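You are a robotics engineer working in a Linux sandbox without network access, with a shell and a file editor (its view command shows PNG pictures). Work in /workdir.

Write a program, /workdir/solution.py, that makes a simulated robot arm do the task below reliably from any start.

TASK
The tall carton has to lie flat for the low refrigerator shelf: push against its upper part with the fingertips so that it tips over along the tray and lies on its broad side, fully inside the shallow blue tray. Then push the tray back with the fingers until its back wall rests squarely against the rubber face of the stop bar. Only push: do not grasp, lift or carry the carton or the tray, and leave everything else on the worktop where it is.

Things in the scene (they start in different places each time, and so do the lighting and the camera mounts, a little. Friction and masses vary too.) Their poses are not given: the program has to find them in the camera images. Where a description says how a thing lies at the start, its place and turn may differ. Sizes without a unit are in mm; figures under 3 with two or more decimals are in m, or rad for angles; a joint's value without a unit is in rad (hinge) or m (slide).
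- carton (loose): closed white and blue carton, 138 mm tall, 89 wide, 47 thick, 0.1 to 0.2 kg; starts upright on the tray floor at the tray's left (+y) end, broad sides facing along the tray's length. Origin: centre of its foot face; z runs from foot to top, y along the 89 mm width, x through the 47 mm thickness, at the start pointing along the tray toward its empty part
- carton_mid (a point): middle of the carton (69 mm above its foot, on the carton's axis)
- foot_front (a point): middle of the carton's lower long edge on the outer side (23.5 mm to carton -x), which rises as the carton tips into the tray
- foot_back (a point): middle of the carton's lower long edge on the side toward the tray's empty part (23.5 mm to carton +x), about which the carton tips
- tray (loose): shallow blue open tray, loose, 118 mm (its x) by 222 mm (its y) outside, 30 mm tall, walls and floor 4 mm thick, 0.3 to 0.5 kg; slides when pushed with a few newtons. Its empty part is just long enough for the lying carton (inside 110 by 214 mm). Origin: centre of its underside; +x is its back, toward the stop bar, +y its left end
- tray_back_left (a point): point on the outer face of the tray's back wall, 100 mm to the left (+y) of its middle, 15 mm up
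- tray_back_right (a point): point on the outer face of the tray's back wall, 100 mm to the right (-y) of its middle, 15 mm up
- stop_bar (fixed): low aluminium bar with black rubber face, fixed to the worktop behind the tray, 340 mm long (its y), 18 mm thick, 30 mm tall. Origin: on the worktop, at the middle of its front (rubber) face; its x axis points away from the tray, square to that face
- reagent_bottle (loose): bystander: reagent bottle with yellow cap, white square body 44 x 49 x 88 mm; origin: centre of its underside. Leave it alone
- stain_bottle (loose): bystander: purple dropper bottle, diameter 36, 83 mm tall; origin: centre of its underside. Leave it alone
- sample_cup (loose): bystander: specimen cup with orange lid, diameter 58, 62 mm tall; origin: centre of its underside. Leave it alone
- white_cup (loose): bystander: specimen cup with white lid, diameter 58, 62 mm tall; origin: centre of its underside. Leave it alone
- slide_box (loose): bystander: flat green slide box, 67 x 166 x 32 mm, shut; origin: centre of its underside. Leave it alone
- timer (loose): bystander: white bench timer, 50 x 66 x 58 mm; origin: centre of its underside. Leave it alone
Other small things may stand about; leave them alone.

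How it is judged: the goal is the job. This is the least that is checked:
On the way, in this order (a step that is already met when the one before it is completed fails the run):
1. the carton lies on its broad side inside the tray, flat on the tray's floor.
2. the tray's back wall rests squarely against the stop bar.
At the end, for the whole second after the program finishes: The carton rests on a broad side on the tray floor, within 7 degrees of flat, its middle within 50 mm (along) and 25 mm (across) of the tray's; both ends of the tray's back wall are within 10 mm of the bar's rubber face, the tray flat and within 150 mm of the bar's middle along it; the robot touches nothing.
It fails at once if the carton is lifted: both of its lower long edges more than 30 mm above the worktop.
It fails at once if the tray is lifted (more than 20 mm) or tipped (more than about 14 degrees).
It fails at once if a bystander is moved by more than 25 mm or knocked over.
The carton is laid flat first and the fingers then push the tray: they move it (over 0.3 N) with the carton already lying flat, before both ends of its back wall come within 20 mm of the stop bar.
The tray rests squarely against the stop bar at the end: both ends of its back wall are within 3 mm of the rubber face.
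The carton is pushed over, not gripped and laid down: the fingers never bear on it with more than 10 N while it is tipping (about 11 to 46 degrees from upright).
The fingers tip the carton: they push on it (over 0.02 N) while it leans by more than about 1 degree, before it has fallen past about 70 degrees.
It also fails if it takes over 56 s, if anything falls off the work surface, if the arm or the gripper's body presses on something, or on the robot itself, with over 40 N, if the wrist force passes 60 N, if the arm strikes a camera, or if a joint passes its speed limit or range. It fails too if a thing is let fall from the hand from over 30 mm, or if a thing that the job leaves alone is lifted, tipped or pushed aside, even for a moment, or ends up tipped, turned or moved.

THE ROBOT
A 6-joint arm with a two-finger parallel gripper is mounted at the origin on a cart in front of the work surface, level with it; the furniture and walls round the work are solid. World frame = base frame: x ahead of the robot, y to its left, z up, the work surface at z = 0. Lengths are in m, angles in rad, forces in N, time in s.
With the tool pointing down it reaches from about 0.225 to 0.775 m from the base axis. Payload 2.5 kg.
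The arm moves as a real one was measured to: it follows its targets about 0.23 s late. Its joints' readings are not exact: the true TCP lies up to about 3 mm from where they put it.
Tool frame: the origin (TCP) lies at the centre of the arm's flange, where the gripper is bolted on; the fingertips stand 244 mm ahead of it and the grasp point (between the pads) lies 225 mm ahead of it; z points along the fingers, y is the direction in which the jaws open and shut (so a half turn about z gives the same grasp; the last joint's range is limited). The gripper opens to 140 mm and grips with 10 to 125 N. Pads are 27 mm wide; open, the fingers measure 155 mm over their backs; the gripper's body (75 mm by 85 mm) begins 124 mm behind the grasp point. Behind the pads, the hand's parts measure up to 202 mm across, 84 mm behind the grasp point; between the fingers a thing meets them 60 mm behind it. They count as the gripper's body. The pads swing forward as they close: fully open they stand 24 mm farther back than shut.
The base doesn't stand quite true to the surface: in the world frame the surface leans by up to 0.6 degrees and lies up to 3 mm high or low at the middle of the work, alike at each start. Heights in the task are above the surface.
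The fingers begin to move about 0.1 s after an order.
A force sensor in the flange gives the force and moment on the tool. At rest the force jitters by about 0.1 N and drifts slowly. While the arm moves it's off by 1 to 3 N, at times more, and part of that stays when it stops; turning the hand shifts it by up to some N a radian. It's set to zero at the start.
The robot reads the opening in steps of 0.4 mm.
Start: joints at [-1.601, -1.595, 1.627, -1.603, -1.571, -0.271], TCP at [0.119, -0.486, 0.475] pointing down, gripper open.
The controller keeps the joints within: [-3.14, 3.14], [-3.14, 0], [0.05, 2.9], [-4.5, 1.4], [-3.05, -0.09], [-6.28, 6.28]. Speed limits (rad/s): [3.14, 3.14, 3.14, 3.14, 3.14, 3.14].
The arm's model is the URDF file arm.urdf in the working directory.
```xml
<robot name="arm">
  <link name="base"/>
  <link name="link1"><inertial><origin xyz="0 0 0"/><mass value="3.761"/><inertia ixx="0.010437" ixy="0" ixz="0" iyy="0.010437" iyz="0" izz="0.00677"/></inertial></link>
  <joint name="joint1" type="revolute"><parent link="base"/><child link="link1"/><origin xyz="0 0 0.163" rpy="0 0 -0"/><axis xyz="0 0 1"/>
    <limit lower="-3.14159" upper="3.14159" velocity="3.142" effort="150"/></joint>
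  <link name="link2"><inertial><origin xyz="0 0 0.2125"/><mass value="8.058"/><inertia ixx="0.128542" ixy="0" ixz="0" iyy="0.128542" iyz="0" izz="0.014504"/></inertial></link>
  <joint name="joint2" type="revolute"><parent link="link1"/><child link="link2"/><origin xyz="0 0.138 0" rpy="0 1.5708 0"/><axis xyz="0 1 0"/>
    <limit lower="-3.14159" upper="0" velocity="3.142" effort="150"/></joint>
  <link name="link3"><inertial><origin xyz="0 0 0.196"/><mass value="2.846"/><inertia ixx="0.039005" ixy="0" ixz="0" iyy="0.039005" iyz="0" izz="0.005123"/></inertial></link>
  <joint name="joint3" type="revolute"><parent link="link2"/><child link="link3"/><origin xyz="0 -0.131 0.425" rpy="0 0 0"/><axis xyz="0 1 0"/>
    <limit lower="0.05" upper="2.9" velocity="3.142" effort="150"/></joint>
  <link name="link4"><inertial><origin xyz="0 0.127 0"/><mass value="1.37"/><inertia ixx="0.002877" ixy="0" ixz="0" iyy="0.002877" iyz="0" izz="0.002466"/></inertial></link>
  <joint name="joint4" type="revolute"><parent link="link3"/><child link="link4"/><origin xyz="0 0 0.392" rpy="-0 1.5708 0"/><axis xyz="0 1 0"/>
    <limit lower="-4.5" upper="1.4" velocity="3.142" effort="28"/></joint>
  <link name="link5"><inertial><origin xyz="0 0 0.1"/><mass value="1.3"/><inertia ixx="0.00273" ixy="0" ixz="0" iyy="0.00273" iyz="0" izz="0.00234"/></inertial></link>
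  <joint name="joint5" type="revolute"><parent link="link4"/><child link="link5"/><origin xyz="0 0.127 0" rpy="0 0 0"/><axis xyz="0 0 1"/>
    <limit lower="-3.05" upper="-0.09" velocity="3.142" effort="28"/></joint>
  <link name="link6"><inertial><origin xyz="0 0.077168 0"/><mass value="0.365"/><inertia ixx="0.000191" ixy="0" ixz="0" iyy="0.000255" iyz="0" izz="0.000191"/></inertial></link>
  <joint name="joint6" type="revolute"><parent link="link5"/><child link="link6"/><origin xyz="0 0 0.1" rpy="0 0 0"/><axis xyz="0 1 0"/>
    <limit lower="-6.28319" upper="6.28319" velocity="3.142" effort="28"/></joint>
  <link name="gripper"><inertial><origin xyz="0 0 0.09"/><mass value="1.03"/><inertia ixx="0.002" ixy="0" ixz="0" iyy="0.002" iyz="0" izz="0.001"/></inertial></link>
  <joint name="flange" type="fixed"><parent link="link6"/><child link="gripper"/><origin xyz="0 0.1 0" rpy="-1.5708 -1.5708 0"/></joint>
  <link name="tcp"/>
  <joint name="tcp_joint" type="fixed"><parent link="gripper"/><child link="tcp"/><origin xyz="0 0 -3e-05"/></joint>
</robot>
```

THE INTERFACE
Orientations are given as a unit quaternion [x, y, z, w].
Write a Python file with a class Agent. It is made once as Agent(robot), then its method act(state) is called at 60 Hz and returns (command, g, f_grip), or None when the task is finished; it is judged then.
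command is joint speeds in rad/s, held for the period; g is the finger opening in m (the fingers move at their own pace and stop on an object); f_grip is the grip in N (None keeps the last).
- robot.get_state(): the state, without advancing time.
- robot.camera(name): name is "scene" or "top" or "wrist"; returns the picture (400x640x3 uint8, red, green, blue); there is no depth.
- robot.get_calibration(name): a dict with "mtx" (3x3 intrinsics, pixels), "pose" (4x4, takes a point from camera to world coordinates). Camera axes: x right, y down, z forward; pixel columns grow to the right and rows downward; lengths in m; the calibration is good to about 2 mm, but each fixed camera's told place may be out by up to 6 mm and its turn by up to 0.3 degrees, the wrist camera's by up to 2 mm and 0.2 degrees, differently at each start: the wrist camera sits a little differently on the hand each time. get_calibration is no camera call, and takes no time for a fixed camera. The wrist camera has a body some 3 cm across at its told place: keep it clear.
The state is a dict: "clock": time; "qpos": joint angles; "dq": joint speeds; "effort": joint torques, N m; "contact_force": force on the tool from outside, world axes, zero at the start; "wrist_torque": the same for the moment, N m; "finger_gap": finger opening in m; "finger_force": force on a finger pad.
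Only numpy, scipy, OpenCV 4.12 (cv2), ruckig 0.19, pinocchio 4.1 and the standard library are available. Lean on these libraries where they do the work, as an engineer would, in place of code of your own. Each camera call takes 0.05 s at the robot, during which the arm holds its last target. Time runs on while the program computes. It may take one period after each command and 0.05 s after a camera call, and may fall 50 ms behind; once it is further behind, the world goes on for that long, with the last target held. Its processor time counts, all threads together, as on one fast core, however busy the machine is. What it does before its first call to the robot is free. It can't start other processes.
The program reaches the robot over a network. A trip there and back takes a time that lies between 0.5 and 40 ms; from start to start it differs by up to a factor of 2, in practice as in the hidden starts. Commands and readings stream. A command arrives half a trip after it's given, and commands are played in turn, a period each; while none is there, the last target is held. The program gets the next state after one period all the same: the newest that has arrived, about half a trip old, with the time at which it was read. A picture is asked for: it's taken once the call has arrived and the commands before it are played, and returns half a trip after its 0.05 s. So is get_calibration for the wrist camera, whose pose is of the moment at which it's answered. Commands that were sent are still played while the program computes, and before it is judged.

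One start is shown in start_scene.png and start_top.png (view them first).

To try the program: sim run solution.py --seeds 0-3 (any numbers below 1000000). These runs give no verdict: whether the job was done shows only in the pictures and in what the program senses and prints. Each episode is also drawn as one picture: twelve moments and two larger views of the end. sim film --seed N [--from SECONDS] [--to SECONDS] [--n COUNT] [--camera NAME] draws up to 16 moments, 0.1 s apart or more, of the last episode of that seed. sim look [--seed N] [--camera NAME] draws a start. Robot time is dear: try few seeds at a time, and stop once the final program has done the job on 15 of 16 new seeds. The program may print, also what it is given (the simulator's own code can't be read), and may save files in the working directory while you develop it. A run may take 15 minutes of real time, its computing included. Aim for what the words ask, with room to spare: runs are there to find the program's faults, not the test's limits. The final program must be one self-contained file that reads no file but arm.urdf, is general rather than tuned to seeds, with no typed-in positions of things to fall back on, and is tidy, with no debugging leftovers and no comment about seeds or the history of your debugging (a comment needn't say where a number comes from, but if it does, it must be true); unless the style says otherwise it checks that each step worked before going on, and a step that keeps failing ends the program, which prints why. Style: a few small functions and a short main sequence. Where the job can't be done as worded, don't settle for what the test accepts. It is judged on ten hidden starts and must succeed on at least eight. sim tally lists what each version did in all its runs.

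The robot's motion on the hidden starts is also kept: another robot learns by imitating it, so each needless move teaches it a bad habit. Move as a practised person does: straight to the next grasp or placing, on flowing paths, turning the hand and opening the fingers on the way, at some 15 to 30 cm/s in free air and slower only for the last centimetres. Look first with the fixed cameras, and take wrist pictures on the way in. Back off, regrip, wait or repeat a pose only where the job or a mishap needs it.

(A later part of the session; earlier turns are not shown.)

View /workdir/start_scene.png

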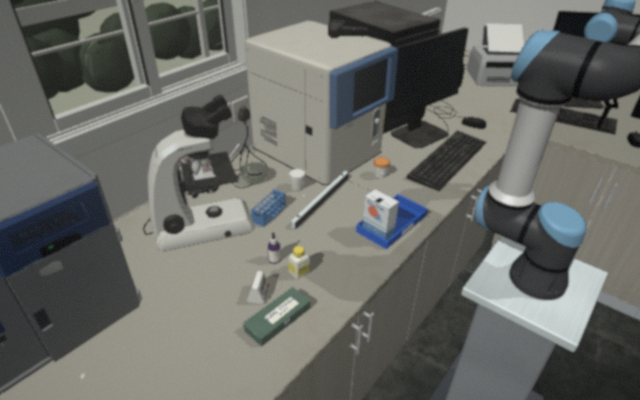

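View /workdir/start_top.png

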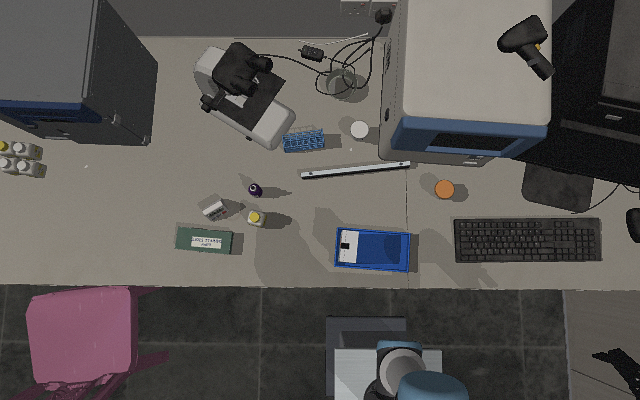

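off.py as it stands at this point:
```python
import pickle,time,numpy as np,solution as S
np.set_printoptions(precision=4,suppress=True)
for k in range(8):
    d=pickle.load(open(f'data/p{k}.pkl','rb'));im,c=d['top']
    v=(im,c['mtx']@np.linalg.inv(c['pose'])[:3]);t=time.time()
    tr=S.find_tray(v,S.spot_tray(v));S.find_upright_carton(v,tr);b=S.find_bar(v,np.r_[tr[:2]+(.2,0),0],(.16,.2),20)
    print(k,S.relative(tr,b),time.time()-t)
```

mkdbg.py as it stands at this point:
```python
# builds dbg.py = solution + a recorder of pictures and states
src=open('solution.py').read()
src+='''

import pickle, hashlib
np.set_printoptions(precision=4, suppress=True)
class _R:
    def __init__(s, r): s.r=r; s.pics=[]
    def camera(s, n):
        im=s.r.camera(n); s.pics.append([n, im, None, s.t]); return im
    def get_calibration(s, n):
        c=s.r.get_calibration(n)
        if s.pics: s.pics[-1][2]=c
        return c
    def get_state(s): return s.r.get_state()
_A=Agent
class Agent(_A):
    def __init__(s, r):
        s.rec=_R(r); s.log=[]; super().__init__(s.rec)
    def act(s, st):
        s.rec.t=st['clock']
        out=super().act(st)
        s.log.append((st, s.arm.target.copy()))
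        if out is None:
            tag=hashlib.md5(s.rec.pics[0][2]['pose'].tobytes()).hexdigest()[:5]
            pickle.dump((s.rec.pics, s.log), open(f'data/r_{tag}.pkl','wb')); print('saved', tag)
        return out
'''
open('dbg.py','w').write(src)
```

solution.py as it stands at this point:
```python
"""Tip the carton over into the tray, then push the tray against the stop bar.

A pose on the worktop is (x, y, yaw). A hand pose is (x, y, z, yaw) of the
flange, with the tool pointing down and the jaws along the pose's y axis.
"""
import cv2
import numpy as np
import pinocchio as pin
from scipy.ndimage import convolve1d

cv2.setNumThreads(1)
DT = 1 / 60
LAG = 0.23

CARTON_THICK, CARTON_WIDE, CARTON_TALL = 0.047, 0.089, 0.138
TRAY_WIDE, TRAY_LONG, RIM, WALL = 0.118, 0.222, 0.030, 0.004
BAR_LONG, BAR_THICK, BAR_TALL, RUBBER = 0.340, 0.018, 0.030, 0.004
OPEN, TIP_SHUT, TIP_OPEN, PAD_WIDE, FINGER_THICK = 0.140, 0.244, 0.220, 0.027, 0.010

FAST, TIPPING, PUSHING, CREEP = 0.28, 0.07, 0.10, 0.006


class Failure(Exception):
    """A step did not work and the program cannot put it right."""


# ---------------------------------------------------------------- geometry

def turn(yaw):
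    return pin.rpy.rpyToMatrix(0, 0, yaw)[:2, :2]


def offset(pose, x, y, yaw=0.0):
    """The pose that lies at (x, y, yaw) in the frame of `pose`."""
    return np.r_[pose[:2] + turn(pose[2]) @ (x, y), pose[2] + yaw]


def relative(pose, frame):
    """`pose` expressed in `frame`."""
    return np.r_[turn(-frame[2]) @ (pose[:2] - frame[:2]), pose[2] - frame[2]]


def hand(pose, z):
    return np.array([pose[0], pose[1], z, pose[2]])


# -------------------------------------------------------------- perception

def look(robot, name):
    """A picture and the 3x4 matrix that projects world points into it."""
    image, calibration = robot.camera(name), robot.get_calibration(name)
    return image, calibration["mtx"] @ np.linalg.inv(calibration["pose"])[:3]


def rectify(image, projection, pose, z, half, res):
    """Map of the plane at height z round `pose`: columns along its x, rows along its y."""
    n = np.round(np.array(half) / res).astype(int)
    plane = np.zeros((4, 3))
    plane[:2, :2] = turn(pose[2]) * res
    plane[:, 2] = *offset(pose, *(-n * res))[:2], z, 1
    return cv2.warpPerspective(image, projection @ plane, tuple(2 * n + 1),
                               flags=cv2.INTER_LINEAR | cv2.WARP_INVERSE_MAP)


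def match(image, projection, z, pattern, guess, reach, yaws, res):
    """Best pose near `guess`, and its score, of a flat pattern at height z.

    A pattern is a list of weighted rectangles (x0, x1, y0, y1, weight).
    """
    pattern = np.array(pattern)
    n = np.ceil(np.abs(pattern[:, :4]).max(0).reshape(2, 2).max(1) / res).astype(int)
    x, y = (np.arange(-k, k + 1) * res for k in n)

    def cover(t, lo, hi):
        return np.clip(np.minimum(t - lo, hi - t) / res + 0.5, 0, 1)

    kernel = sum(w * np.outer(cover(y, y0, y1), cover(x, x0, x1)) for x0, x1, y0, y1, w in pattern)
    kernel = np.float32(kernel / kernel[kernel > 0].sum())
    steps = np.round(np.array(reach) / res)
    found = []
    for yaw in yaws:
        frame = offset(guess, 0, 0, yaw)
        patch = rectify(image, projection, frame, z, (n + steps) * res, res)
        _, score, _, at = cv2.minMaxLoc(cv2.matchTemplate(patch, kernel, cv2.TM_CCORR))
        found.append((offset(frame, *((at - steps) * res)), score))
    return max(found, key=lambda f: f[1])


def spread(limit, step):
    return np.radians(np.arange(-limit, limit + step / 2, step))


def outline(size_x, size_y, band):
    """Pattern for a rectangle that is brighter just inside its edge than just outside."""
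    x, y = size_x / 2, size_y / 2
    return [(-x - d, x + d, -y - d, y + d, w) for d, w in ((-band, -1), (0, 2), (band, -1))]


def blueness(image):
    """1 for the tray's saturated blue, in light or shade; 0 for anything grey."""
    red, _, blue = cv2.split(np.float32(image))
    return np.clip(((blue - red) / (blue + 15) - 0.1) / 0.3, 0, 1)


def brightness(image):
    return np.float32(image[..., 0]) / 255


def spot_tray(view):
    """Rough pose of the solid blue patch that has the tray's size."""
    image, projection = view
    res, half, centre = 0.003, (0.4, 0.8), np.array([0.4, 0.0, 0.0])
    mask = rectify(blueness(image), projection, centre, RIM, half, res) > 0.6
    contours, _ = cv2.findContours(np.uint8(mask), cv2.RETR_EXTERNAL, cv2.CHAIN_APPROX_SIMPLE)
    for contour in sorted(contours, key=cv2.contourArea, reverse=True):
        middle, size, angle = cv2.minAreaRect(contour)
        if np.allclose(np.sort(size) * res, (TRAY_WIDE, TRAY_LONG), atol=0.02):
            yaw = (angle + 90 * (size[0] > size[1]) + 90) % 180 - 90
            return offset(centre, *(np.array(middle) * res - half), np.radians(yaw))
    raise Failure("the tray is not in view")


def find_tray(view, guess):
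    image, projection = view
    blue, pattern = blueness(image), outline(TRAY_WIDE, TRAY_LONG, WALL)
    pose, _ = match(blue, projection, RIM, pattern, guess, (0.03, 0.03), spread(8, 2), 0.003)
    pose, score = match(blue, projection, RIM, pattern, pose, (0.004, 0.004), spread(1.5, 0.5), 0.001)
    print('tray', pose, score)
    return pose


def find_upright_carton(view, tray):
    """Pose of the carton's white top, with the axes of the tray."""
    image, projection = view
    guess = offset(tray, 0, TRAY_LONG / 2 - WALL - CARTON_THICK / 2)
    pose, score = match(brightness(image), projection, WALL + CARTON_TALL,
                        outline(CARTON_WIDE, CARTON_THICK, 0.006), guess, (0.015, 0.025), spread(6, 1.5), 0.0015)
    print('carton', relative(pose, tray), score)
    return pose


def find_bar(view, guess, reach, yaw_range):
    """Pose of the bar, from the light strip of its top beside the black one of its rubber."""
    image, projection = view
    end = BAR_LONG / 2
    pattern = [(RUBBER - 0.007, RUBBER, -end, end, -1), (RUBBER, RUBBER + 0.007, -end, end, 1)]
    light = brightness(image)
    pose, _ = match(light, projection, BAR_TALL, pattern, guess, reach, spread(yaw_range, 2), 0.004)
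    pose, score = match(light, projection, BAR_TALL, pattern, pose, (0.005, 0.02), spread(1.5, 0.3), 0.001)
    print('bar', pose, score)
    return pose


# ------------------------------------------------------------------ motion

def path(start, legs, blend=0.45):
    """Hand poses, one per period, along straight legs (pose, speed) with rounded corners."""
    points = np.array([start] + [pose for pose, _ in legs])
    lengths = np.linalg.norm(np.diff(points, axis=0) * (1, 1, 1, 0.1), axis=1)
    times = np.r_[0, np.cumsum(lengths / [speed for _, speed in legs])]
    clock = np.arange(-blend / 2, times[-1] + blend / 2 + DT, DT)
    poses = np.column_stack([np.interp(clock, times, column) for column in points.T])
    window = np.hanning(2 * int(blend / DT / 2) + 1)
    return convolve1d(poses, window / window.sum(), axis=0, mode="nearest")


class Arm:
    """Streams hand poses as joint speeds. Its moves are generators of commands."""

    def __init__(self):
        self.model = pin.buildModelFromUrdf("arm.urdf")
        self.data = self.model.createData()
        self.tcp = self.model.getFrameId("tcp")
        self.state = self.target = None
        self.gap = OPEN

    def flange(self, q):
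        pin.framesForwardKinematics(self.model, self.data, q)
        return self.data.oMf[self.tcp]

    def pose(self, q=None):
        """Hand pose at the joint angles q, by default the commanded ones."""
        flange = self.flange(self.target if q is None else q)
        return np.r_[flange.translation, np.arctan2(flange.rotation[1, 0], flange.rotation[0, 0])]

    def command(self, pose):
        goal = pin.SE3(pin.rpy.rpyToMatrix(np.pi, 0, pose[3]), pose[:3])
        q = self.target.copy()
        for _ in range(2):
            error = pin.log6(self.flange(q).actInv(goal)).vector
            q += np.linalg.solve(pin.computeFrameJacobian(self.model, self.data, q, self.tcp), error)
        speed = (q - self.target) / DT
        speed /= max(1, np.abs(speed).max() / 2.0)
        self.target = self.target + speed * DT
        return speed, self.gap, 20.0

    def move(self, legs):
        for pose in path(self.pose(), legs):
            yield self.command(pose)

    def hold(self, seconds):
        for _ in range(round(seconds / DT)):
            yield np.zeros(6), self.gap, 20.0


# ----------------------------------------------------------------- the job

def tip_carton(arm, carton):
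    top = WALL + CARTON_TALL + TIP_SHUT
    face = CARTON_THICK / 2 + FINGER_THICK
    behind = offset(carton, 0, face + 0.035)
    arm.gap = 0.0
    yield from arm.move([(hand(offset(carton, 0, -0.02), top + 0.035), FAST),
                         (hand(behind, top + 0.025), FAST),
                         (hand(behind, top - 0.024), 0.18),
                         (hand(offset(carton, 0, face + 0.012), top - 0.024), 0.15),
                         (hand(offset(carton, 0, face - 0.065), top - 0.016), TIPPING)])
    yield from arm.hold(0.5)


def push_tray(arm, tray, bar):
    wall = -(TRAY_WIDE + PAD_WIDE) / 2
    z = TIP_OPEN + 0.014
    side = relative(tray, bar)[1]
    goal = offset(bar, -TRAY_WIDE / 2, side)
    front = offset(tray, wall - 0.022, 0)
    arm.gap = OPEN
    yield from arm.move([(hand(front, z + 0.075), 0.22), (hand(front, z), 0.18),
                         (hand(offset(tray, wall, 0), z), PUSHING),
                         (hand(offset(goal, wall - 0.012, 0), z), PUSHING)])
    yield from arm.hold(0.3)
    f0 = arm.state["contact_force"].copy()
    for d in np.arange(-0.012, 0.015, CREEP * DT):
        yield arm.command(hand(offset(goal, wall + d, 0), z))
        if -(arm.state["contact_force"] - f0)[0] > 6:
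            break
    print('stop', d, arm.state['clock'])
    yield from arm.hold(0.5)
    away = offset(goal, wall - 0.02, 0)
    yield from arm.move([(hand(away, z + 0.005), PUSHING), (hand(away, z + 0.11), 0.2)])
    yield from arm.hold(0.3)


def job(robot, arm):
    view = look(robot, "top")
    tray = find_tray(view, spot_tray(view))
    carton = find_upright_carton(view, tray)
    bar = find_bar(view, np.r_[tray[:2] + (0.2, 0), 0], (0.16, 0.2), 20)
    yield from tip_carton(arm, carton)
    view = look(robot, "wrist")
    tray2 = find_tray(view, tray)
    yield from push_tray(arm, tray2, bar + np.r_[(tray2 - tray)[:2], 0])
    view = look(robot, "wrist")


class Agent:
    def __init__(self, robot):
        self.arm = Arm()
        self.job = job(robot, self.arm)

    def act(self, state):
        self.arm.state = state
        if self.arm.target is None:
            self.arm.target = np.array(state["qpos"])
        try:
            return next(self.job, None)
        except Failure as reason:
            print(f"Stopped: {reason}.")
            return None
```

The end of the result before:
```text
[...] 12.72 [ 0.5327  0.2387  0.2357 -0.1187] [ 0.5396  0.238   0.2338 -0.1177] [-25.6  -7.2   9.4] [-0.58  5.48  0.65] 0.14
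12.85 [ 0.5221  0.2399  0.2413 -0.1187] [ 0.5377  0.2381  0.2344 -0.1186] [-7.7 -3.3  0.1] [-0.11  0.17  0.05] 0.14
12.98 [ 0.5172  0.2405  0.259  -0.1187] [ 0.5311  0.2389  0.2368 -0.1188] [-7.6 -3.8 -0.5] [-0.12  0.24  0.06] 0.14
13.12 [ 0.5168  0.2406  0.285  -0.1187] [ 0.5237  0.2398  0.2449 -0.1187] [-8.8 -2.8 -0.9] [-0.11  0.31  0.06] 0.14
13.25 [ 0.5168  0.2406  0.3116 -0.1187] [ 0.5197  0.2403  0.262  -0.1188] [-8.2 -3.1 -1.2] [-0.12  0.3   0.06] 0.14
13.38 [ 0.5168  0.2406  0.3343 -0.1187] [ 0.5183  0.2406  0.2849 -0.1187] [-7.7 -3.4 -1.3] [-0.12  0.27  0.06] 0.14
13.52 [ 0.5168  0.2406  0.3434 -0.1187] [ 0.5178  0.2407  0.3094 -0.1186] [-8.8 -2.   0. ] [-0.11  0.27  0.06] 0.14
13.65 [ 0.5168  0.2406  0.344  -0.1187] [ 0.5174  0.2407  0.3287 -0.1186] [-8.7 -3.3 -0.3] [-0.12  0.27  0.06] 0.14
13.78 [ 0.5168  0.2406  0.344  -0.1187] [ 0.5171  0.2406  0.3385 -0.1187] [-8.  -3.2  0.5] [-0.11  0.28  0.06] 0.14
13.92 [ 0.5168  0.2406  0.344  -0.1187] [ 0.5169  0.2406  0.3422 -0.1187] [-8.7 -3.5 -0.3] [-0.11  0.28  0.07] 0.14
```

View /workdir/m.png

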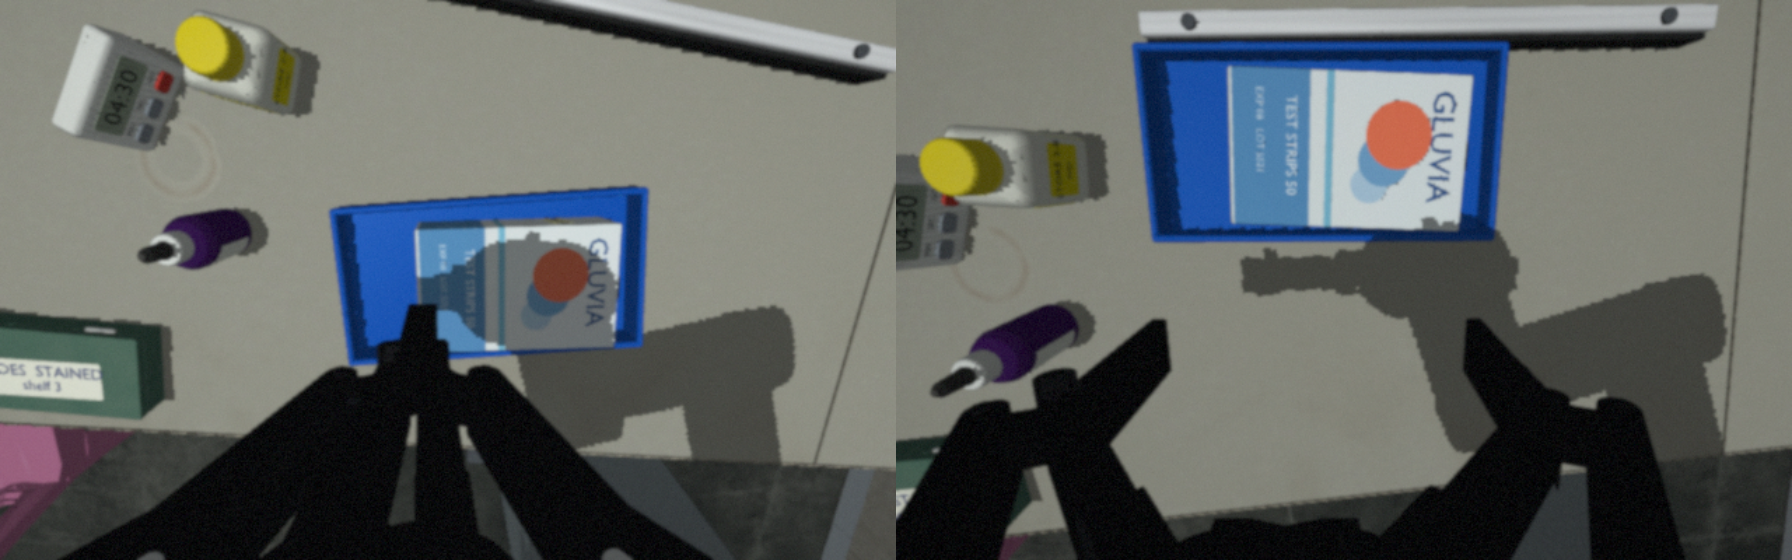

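```bash
cd /workdir; cat > z.py <<'E'
import pickle,sys,cv2,numpy as np,solution as S
np.set_printoptions(precision=4,suppress=True,linewidth=150)
pics,log=pickle.load(open(f'data/r_{sys.argv[1]}.pkl','rb'))
V=[(p[1],p[2]['mtx']@np.linalg.inv(p[2]['pose'])[:3]) for p in pics]
tr=S.find_tray(V[0],S.spot_tray(V[0]));b=S.find_bar(V[0],np.r_[tr[:2]+(.2,0),0],(.16,.2),20)
g=S.offset(b,-.059,S.relative(tr,b)[1])
t2=S.find_tray(V[-1],g);b2=S.find_bar(V[-1],b,(.02,.02),4);print(S.relative(t2,b2))
im=S.rectify(*V[-1],S.offset(t2,.03,0,np.pi/2),.03,(.2,.06),.00025)
cv2.imwrite('m.png',im[...,::-1])
E
python z.py 4623c; sim film --seed 0 --from 12.3 --to 14.6 --n 12 --camera wrist
```

View /workdir/m.png

```text
tray [0.4929 0.2437 0.1244] 0.6332641243934631
bar [ 0.6644  0.1558 -0.1187] 0.5429924130439758
tray [ 0.6099  0.2307 -0.1187] 0.6008201241493225
bar [ 0.6624  0.1641 -0.1082] 0.534124493598938
[-0.0594  0.0606 -0.0105]
picture: /workdir/pics/part_0_0.png
```

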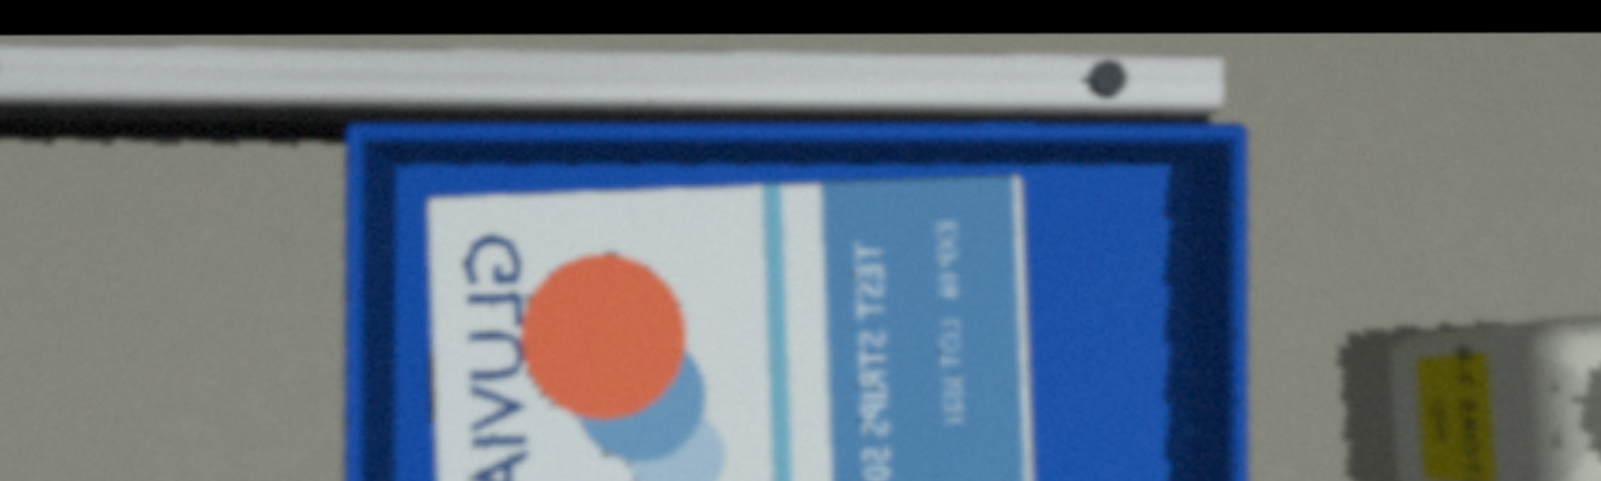

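```bash
cd /workdir; python - <<'E'
s=open('solution.py').read()
a=s.index('def match(');b=s.index('def outline(')
s=s[:a]+'''def render(pattern, res):
    """Kernel for a list of weighted rectangles (x0, x1, y0, y1, weight), and its half size."""
    def cover(t, lo, hi):
        return np.clip(np.minimum(t - lo, hi - t) / res + 0.5, 0, 1)

    n = np.ceil(np.abs(pattern)[:, :4].max(0).reshape(2, 2).max(1) / res)
    x, y = (np.arange(-k, k + 1) * res for k in n)
    kernel = sum(w * np.outer(cover(y, y0, y1), cover(x, x0, x1)) for x0, x1, y0, y1, w in pattern)
    return np.float32(kernel / kernel[kernel > 0].sum()), n * res


def match(image, projection, z, pattern, guess, reach, degrees):
    """Best pose near `guess`, and its contrast, of a flat pattern at height z."""
    coarse, fine = 0.003, 0.001
    kernel, half = render(pattern, coarse)
    steps = np.round(np.array(reach) / coarse)
    found = []
    for yaw in np.radians(np.arange(-degrees, degrees + 1, 2)):
        frame = offset(guess, 0, 0, yaw)
        patch = rectify(image, projection, frame, z, half + steps * coarse, coarse)
        _, score, _, at = cv2.minMaxLoc(cv2.matchTemplate(patch, kernel, cv2.TM_CCORR))
        found.append((score, offset(frame, *((at - steps) * coarse))))
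    rough = max(found, key=lambda f: f[0])[1]

    kernel, half = render(pattern, fine)
    unit = np.array([0.001, 0.001, 0.005])
    best = minimize(lambda d: -np.vdot(kernel, rectify(image, projection, offset(rough, *d * unit), z, half, fine)),
                    np.zeros(3), method="Nelder-Mead",
                    options={"initial_simplex": 2 * np.eye(4, 3) - 0.5, "xatol": 0.1, "fatol": 1e-3, "maxfev": 90})
    return offset(rough, *best.x * unit), -best.fun


'''+s[b:]
s=s.replace('from scipy.ndimage import convolve1d','from scipy.ndimage import convolve1d\nfrom scipy.optimize import minimize')
s=s.replace('''    pose, _ = match(blue, projection, RIM, pattern, guess, (0.03, 0.03), spread(8, 2), 0.003)
    pose, score = match(blue, projection, RIM, pattern, pose, (0.004, 0.004), spread(1.5, 0.5), 0.001)
''','''    pose, score = match(blue, projection, RIM, pattern, guess, (0.03, 0.03), 8)
''').replace("(0.015, 0.025), spread(6, 1.5), 0.0015)","(0.015, 0.025), 4)").replace('''    pose, _ = match(light, projection, BAR_TALL, pattern, guess, reach, spread(yaw_range, 2), 0.004)
    pose, score = match(light, projection, BAR_TALL, pattern, pose, (0.005, 0.02), spread(1.5, 0.3), 0.001)
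''','''    pose, score = match(light, projection, BAR_TALL, pattern, guess, reach, yaw_range)
''').replace('RUBBER - 0.007','RUBBER - 0.005').replace('RUBBER + 0.007','RUBBER + 0.005')
open('solution.py','w').write(s)
E
cat >> z.py <<'E'
print('mid');S.find_tray(V[1],tr);S.find_bar(V[1],b,(.02,.02),4)
E
python z.py 4623c; python off.py
```

```text
tray [0.4927 0.2433 0.122 ] 0.6378068327903748
bar [ 0.6649  0.1563 -0.1214] 0.5223632454872131
tray [ 0.6091  0.2302 -0.1213] 0.609732449054718
bar [ 0.662   0.1636 -0.1099] 0.5115971565246582
[-0.0599  0.0603 -0.0114]
mid
tray [0.4876 0.2439 0.1124] 0.4758272171020508
bar [ 0.6616  0.1622 -0.1044] 0.3249205946922302
tray [ 0.5589  0.0901 -0.2912] 0.6579158306121826
carton [-0.0007  0.0761 -0.0308] 0.35719045996665955
bar [ 0.6902  0.1521 -0.1007] 0.478591650724411
0 [-0.1245 -0.0749 -0.1904] 0.10492825508117676
tray [ 0.5698  0.0694 -0.0623] 0.670830488204956
carton [ 0.0048  0.0734 -0.0009] 0.24809274077415466
bar [0.6736 0.1386 0.021 ] 0.49013063311576843
1 [-0.1052 -0.067  -0.0833] 0.09361052513122559
tray [0.4381 0.1795 0.1521] 0.8122883439064026
carton [0.0013 0.0715 0.0009] 0.43525055050849915
bar [0.668  0.1956 0.1057] 0.4305436611175537
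2 [-0.2304  0.0083  0.0464] 0.10138154029846191
tray [0.4927 0.2433 0.122 ] 0.6378068327903748
carton [ 0.0001  0.0775 -0.0467] 0.22274665534496307
bar [ 0.6649  0.1563 -0.1214] 0.5223632454872131
3 [-0.1815  0.0654  0.2434] 0.04828333854675293
tray [ 0.4478  0.1585 -0.0601] 0.808101236820221
carton [-0.0046  0.0771 -0.0214] 0.31860285997390747
bar [ 0.6776  0.0591 -0.0547] 0.467742383480072
4 [-0.2348  0.0866 -0.0054] 0.04936695098876953
tray [ 0.4685  0.0087 -0.4868] 0.7504838109016418
carton [ 0.0058  0.0761 -0.006 ] 0.21893785893917084
bar [ 0.6449  0.0653 -0.1058] 0.4794332981109619
5 [-0.1694 -0.0749 -0.381 ] 0.05142331123352051
tray [0.4582 0.1796 0.0376] 0.7263832092285156
carton [0.0017 0.0727 0.0259] 0.24328914284706116
bar [ 0.5532  0.1342 -0.0277] 0.3686734735965729
6 [-0.0963  0.0427  0.0654] 0.04601335525512695
tray [0.5347 0.2036 0.0018] 0.7124730348587036
carton [ 0.0032  0.0741 -0.0116] 0.24112746119499207
bar [ 0.6854  0.1267 -0.0636] 0.47743597626686096
7 [-0.1553  0.0671  0.0654] 0.047699928283691406
```

```bash
cd /workdir; cat > solution.py <<'E'
"""Tip the carton over into the tray, then push the tray against the stop bar.

A pose on the worktop is (x, y, yaw). A hand pose is (x, y, z, yaw) of the
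flange, with the tool pointing down and the jaws along the pose's y axis.
Steps that move the arm are generators: they yield one command per period.
"""
from collections import deque

import cv2
import numpy as np
import pinocchio as pin
from scipy.ndimage import convolve1d
from scipy.optimize import minimize

cv2.setNumThreads(1)

# Sizes, m
CARTON_THICK, CARTON_WIDE, CARTON_TALL = 0.047, 0.089, 0.138
TRAY_WIDE, TRAY_LONG, RIM, WALL = 0.118, 0.222, 0.030, 0.004
BAR_LONG, BAR_TALL, RUBBER = 0.340, 0.030, 0.004
OPEN, PAD_WIDE, FINGER_THICK = 0.140, 0.027, 0.008
TIP_SHUT, TIP_OPEN = 0.244, 0.220            # flange to fingertips
INNER_END = TRAY_LONG / 2 - WALL             # tray's middle to the inside of an end wall
BEHIND_TRAY = -(TRAY_WIDE + PAD_WIDE) / 2    # tray's middle to the hand that pushes it
PUSH_HEIGHT = TIP_OPEN + 0.014

# Speeds, m/s
FAST, NEAR, PUSHING, TIPPING, CREEP = 0.28, 0.18, 0.11, 0.07, 0.006

DT = 1 / 60
GRIP = 20.0
TRIES = 3


class Failure(Exception):
    """A step did not work and the program cannot put it right."""


# ---------------------------------------------------------------- geometry

def turn(yaw):
    return pin.rpy.rpyToMatrix(0, 0, yaw)[:2, :2]


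def offset(pose, x, y, yaw=0.0):
    """The pose that lies at (x, y, yaw) in the frame of `pose`."""
    return np.r_[pose[:2] + turn(pose[2]) @ (x, y), pose[2] + yaw]


def relative(pose, frame):
    """`pose` expressed in `frame`."""
    return np.r_[turn(-frame[2]) @ (pose[:2] - frame[:2]), pose[2] - frame[2]]


def hand(pose, z):
    return np.insert(pose, 2, z)


# -------------------------------------------------------------- perception

def look(robot, name):
    """A picture and the 3x4 matrix that projects world points into it."""
    image, calibration = robot.camera(name), robot.get_calibration(name)
    return np.float32(image), calibration["mtx"] @ np.linalg.inv(calibration["pose"])[:3]


def brightness(image):
    return image[..., 0] / 255


def blueness(image):
    """1 for the tray's saturated blue, in light or shade; 0 for anything grey."""
    red, _, blue = cv2.split(image)
    return np.clip(((blue - red) / (blue + 15) - 0.1) / 0.3, 0, 1)


def paleness(image):
    """High for the carton's white and pale blue, low for the tray, in light or shade."""
    _, green, blue = cv2.split(image)
    return np.minimum(green / (blue + 5), 0.85)


def rectify(image, projection, pose, z, half, res):
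    """Map of the plane at height z round `pose`: columns along its x, rows along its y."""
    n = np.round(np.array(half) / res).astype(int)
    plane = np.zeros((4, 3))
    plane[:2, :2] = turn(pose[2]) * res
    plane[:, 2] = *offset(pose, *(-n * res))[:2], z, 1
    return cv2.warpPerspective(image, projection @ plane, tuple(2 * n + 1),
                               flags=cv2.INTER_LINEAR | cv2.WARP_INVERSE_MAP)


def render(pattern, res):
    """Kernel for a list of weighted rectangles (x0, x1, y0, y1, weight), and its half size."""
    def cover(t, lo, hi):
        return np.clip(np.minimum(t - lo, hi - t) / res + 0.5, 0, 1)

    n = np.ceil(np.abs(pattern)[:, :4].max(0).reshape(2, 2).max(1) / res)
    x, y = (np.arange(-k, k + 1) * res for k in n)
    kernel = sum(w * np.outer(cover(y, y0, y1), cover(x, x0, x1)) for x0, x1, y0, y1, w in pattern)
    return np.float32(kernel / kernel[kernel > 0].sum()), n * res


def outline(size_x, size_y, band):
    """Pattern for a rectangle that is brighter just inside its edge than just outside."""
    x, y = size_x / 2, size_y / 2
    return [(-x - d, x + d, -y - d, y + d, w) for d, w in ((-band, -1), (0, 2), (band, -1))]


def match(image, projection, z, pattern, guess, reach, degrees):
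    """Best pose near `guess`, and its contrast, of a flat pattern at height z."""
    coarse, fine = 0.003, 0.001
    kernel, half = render(pattern, coarse)
    steps = np.round(np.array(reach) / coarse)
    found = []
    for yaw in np.radians(np.arange(-degrees, degrees + 1, 2)):
        frame = offset(guess, 0, 0, yaw)
        patch = rectify(image, projection, frame, z, half + steps * coarse, coarse)
        _, contrast, _, at = cv2.minMaxLoc(cv2.matchTemplate(patch, kernel, cv2.TM_CCORR))
        found.append((contrast, offset(frame, *((at - steps) * coarse))))
    rough = max(found, key=lambda f: f[0])[1]

    def pose(d):
        return offset(rough, *(d * (fine, fine, 0.005)))

    kernel, half = render(pattern, fine)
    best = minimize(lambda d: -np.vdot(kernel, rectify(image, projection, pose(d), z, half, fine)),
                    np.zeros(3), method="Nelder-Mead",
                    options={"initial_simplex": 2 * np.eye(4, 3) - 0.5, "xatol": 0.2, "fatol": 1e-3})
    return pose(best.x), -best.fun


def spot_tray(view):
    """Rough pose of the blue patch that has the tray's size."""
    image, projection = view
    res, half, centre = 0.003, (0.4, 0.8), np.array([0.4, 0.0, 0.0])
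    mask = rectify(blueness(image), projection, centre, RIM, half, res) > 0.6
    contours, _ = cv2.findContours(np.uint8(mask), cv2.RETR_EXTERNAL, cv2.CHAIN_APPROX_SIMPLE)
    for contour in sorted(contours, key=cv2.contourArea, reverse=True):
        middle, size, angle = cv2.minAreaRect(contour)
        if np.allclose(np.sort(size) * res, (TRAY_WIDE, TRAY_LONG), atol=0.025):
            yaw = (angle + 90 * (size[0] > size[1]) + 90) % 180 - 90
            return offset(centre, *(np.array(middle) * res - half), np.radians(yaw))
    raise Failure("the tray is not in view")


def find_tray(view, guess):
    image, projection = view
    pose, contrast = match(blueness(image), projection, RIM, outline(TRAY_WIDE, TRAY_LONG, WALL),
                           guess, (0.03, 0.03), 8)
    print('tray', pose, contrast)  #D
    if contrast < 0.25:
        raise Failure("the tray is not where it should be")
    return pose


def find_bar(view, guess, reach, degrees):
    """Pose of the bar, from the edge between its black rubber and its light top."""
    image, projection = view
    end, band = BAR_LONG / 2, 0.005
    pattern = [(RUBBER - band, RUBBER, -end, end, -1), (RUBBER, RUBBER + band, -end, end, 1)]
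    pose, contrast = match(brightness(image), projection, BAR_TALL, pattern, guess, reach, degrees)
    print('bar', pose, contrast)  #D
    if contrast < 0.15:
        raise Failure("the stop bar is not in view")
    return pose


def find_upright_carton(view, tray):
    """Place of the carton's white top, with the tray's heading."""
    image, projection = view
    pose, contrast = match(brightness(image), projection, WALL + CARTON_TALL,
                           outline(CARTON_WIDE, CARTON_THICK, 0.006),
                           offset(tray, 0, INNER_END - CARTON_THICK / 2), (0.015, 0.025), 4)
    print('upright', relative(pose, tray), contrast)  #D
    if contrast < 0.1:
        raise Failure("no carton stands at the tray's left end")
    return np.r_[pose[:2], tray[2]]


def find_fallen_carton(view, tray):
    """Pose of the carton's broad side in the tray's frame, and whether it lies flat.

    The alternative to flat is that it slopes up from the floor to the rim of the end wall.
    """
    image, projection = view
    pale, pattern = paleness(image), outline(CARTON_WIDE, CARTON_TALL, 0.004)
    foot = offset(tray, 0, CARTON_TALL - INNER_END)
    hinge = pin.SE3(pin.rpy.rpyToMatrix(0, 0, tray[2]), np.r_[foot[:2], WALL])
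    slope = pin.SE3(pin.rpy.rpyToMatrix(-np.arcsin((RIM - WALL) / CARTON_TALL), 0, 0), np.zeros(3))
    fits = [match(pale, p, WALL + CARTON_THICK, pattern, offset(tray, 0, -0.03), (0.015, 0.06), 8)
            for p in (projection, projection @ (hinge * slope * hinge.inverse()).homogeneous)]
    pose, contrast = max(fits, key=lambda f: f[1])
    print('fallen', [(relative(p, tray), round(float(c), 3)) for p, c in fits])  #D
    if contrast < 0.1:
        raise Failure("the carton has not fallen along the tray")
    pose = relative(pose, tray)
    return pose, contrast == fits[0][1] and pose[1] - CARTON_TALL / 2 > -INNER_END - WALL


def gaps(tray, bar):
    """Distance of each end of the tray's back wall from the rubber face."""
    return np.array([-relative(offset(tray, TRAY_WIDE / 2, y), bar)[0] for y in (0.1, -0.1)])


# ------------------------------------------------------------------ motion

def path(start, legs, blend=0.45):
    """Hand poses, one per period, along straight legs (pose, speed) with rounded corners."""
    points = np.array([start] + [pose for pose, _ in legs])
    lengths = np.linalg.norm(np.diff(points, axis=0) * (1, 1, 1, 0.1), axis=1)
    times = np.r_[0, np.cumsum(lengths / [speed for _, speed in legs])]
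    clock = np.arange(-blend / 2, times[-1] + blend / 2 + DT, DT)
    poses = np.column_stack([np.interp(clock, times, column) for column in points.T])
    window = np.hanning(2 * int(blend / DT / 2) + 1)
    return convolve1d(poses, window / window.sum(), axis=0, mode="nearest")


class Arm:
    """Turns hand poses into joint speeds, and keeps the latest force readings."""

    def __init__(self):
        self.model = pin.buildModelFromUrdf("arm.urdf")
        self.data = self.model.createData()
        self.tcp = self.model.getFrameId("tcp")
        self.target = None
        self.opening = OPEN
        self.readings = deque(maxlen=12)

    def sense(self, state):
        if self.target is None:
            self.target = np.array(state["qpos"])
        self.readings.append(np.r_[state["contact_force"][:2], state["wrist_torque"][2]])

    def wrench(self, samples):
        """Horizontal force and moment about the vertical, averaged over the last samples."""
        return np.mean(list(self.readings)[-samples:], axis=0)

    def flange(self, q):
        pin.framesForwardKinematics(self.model, self.data, q)
        return self.data.oMf[self.tcp]

    def pose(self):
        """The commanded hand pose."""
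        flange = self.flange(self.target)
        return np.r_[flange.translation, np.arctan2(flange.rotation[1, 0], flange.rotation[0, 0])]

    def command(self, pose):
        goal = pin.SE3(pin.rpy.rpyToMatrix(np.pi, 0, pose[3]), pose[:3])
        q = self.target.copy()
        for _ in range(2):
            error = pin.log6(self.flange(q).actInv(goal)).vector
            q += np.linalg.solve(pin.computeFrameJacobian(self.model, self.data, q, self.tcp), error)
        speed = (q - self.target) / DT
        speed /= max(1, np.abs(speed).max() / 2.0)
        self.target = self.target + speed * DT
        return speed, self.opening, GRIP

    def move(self, legs, max_force=20.0):
        """Follow the legs; give up if the hand runs into something."""
        before = self.wrench(12)
        for pose in path(self.pose(), legs):
            yield self.command(pose)
            if np.linalg.norm((self.wrench(3) - before)[:2]) > max_force:
                raise Failure("the hand ran into something")

    def settle(self, seconds=0.25):
        """Let the arm catch up with its target."""
        for _ in range(round(seconds / DT)):
            yield np.zeros(6), self.opening, GRIP


# ----------------------------------------------------------------- the job

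def tip_carton(arm, carton):
    """Pass over the carton, dip behind it and push its upper part past the balance point."""
    top = WALL + CARTON_TALL + TIP_SHUT
    face = offset(carton, 0, CARTON_THICK / 2 + FINGER_THICK)
    arm.opening = 0.0
    yield from arm.move([(hand(offset(face, 0, -0.05), top + 0.035), FAST),
                         (hand(offset(face, 0, 0.035), top + 0.025), FAST),
                         (hand(offset(face, 0, 0.035), top - 0.024), NEAR),
                         (hand(offset(face, 0, 0.012), top - 0.024), NEAR),
                         (hand(offset(face, 0, -0.075), top - 0.012), TIPPING)])
    yield from arm.settle()


def push_tray(arm, tray, bar):
    """With both fingers on its front wall, turn the tray square and slide it nearly to the bar."""
    stand_off, room = 0.008, (BAR_LONG - TRAY_LONG) / 2 - 0.02
    ahead, side, _ = relative(tray, bar)
    travel = max(-ahead - TRAY_WIDE / 2 - stand_off, 0)
    side += np.clip(np.clip(side, -room, room) - side, -travel / 4, travel / 4)
    goal = offset(bar, -TRAY_WIDE / 2 - stand_off + BEHIND_TRAY, side)
    front = offset(tray, BEHIND_TRAY - 0.025, 0)
    arm.opening = OPEN
    yield from arm.move([(hand(front, PUSH_HEIGHT + 0.06), FAST),
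                         (hand(front, PUSH_HEIGHT), NEAR),
                         (hand(offset(tray, BEHIND_TRAY, 0), PUSH_HEIGHT), PUSHING),
                         (hand(offset(goal, -travel / 5, 0), PUSH_HEIGHT), PUSHING),
                         (hand(goal, PUSH_HEIGHT), PUSHING)])


def seat_tray(arm):
    """Creep on until both back corners bear on the bar; return the tray's pose.

    Friction keeps the tray from squaring itself, so each corner advances until it meets its own force.
    """
    wanted, noise = 9.0, 1.0
    depth, half = TRAY_WIDE / 2 - BEHIND_TRAY, TRAY_LONG / 2
    back = offset(np.delete(arm.pose(), 2), depth, 0)
    sliding = arm.wrench(12)
    for _ in range(round(6 / DT)):
        load = arm.wrench(3) - sliding
        along, across = turn(-back[2]) @ load[:2]
        moment = load[2] - depth * across
        corners = -along / 2 + np.array([1, -1]) * moment / (2 * half)
        arm.dbg.append(np.r_[corners, back])  #D
        if corners.min() > 0.7 * wanted and np.ptp(corners) < 0.25 * corners.sum():
            return offset(back, -TRAY_WIDE / 2, 0)
        left, right = CREEP * DT * (1 - np.maximum(corners - noise, 0) / wanted)
        back = offset(back, (left + right) / 2, 0, (right - left) / (2 * half))
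        yield arm.command(hand(offset(back, -depth, 0), PUSH_HEIGHT))
    return offset(back, -TRAY_WIDE / 2, 0)


def withdraw(arm, tray):
    away = offset(tray, BEHIND_TRAY - 0.018, 0)
    yield from arm.move([(hand(away, PUSH_HEIGHT + 0.004), PUSHING),
                         (hand(away, PUSH_HEIGHT + 0.12), FAST)], max_force=50.0)
    yield from arm.settle()


def job(robot, arm):
    view = look(robot, "top")
    start = find_tray(view, spot_tray(view))
    carton = find_upright_carton(view, start)
    bar = find_bar(view, np.r_[start[:2] + (0.2, 0), 0], (0.14, 0.16), 20)

    yield from tip_carton(arm, carton)
    view = look(robot, "wrist")
    tray = find_tray(view, start)
    print(find_fallen_carton(view, tray))
    bar[:2] += (tray - start)[:2]

    yield from push_tray(arm, tray, bar)
    tray = yield from seat_tray(arm)
    print('seated', relative(tray, bar), len(arm.dbg) * DT)  #D
    yield from withdraw(arm, tray)
    view = look(robot, "wrist")
    tray, bar = find_tray(view, tray), find_bar(view, bar, (0.015, 0.02), 2)
    print('GAPS', gaps(tray, bar) * 1000, relative(tray, bar))
    print(find_fallen_carton(view, tray))


class Agent:
    def __init__(self, robot):
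        self.arm = Arm()
        self.arm.dbg = []  #D
        self.job = job(robot, self.arm)

    def act(self, state):
        self.arm.sense(state)
        try:
            return next(self.job, None)
        except Failure as reason:
            print(f"Stopped: {reason}.")
            return None
E
sed -i 's/(s.rec.pics, s.log)/(s.rec.pics, s.log, getattr(s.arm,"dbg",None))/' mkdbg.py
cat > z2.py <<'E'
import pickle,sys,cv2,numpy as np,solution as S,time
np.set_printoptions(precision=4,suppress=True,linewidth=150)
pics=pickle.load(open(f'data/r_{sys.argv[1]}.pkl','rb'))[0]
V=[(np.float32(p[1]),p[2]['mtx']@np.linalg.inv(p[2]['pose'])[:3]) for p in pics]
tr=S.find_tray(V[0],S.spot_tray(V[0]));t=time.time();t1=S.find_tray(V[1],tr);print(S.find_fallen_carton(V[1],t1),time.time()-t)
t2=S.find_tray(V[2],S.spot_tray(V[2]));print(S.find_fallen_carton(V[2],t2))
E
python z2.py 4623c
```

```text
tray [0.4927 0.2433 0.1222] 0.6376417279243469
tray [0.4876 0.2439 0.112 ] 0.4758361279964447
fallen [(array([ 0.0021, -0.0166, -0.0085]), 0.146), (array([ 0.0031, -0.0198,  0.0222]), 0.132)]
(array([ 0.0021, -0.0166, -0.0085]), np.True_) 0.04906892776489258
tray [ 0.6091  0.2299 -0.1212] 0.6096827387809753
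fallen [(array([-0.0039, -0.016 , -0.0346]), 0.286), (array([-0.003 , -0.0225, -0.0146]), 0.234)]
(array([-0.0039, -0.016 , -0.0346]), np.True_)
```

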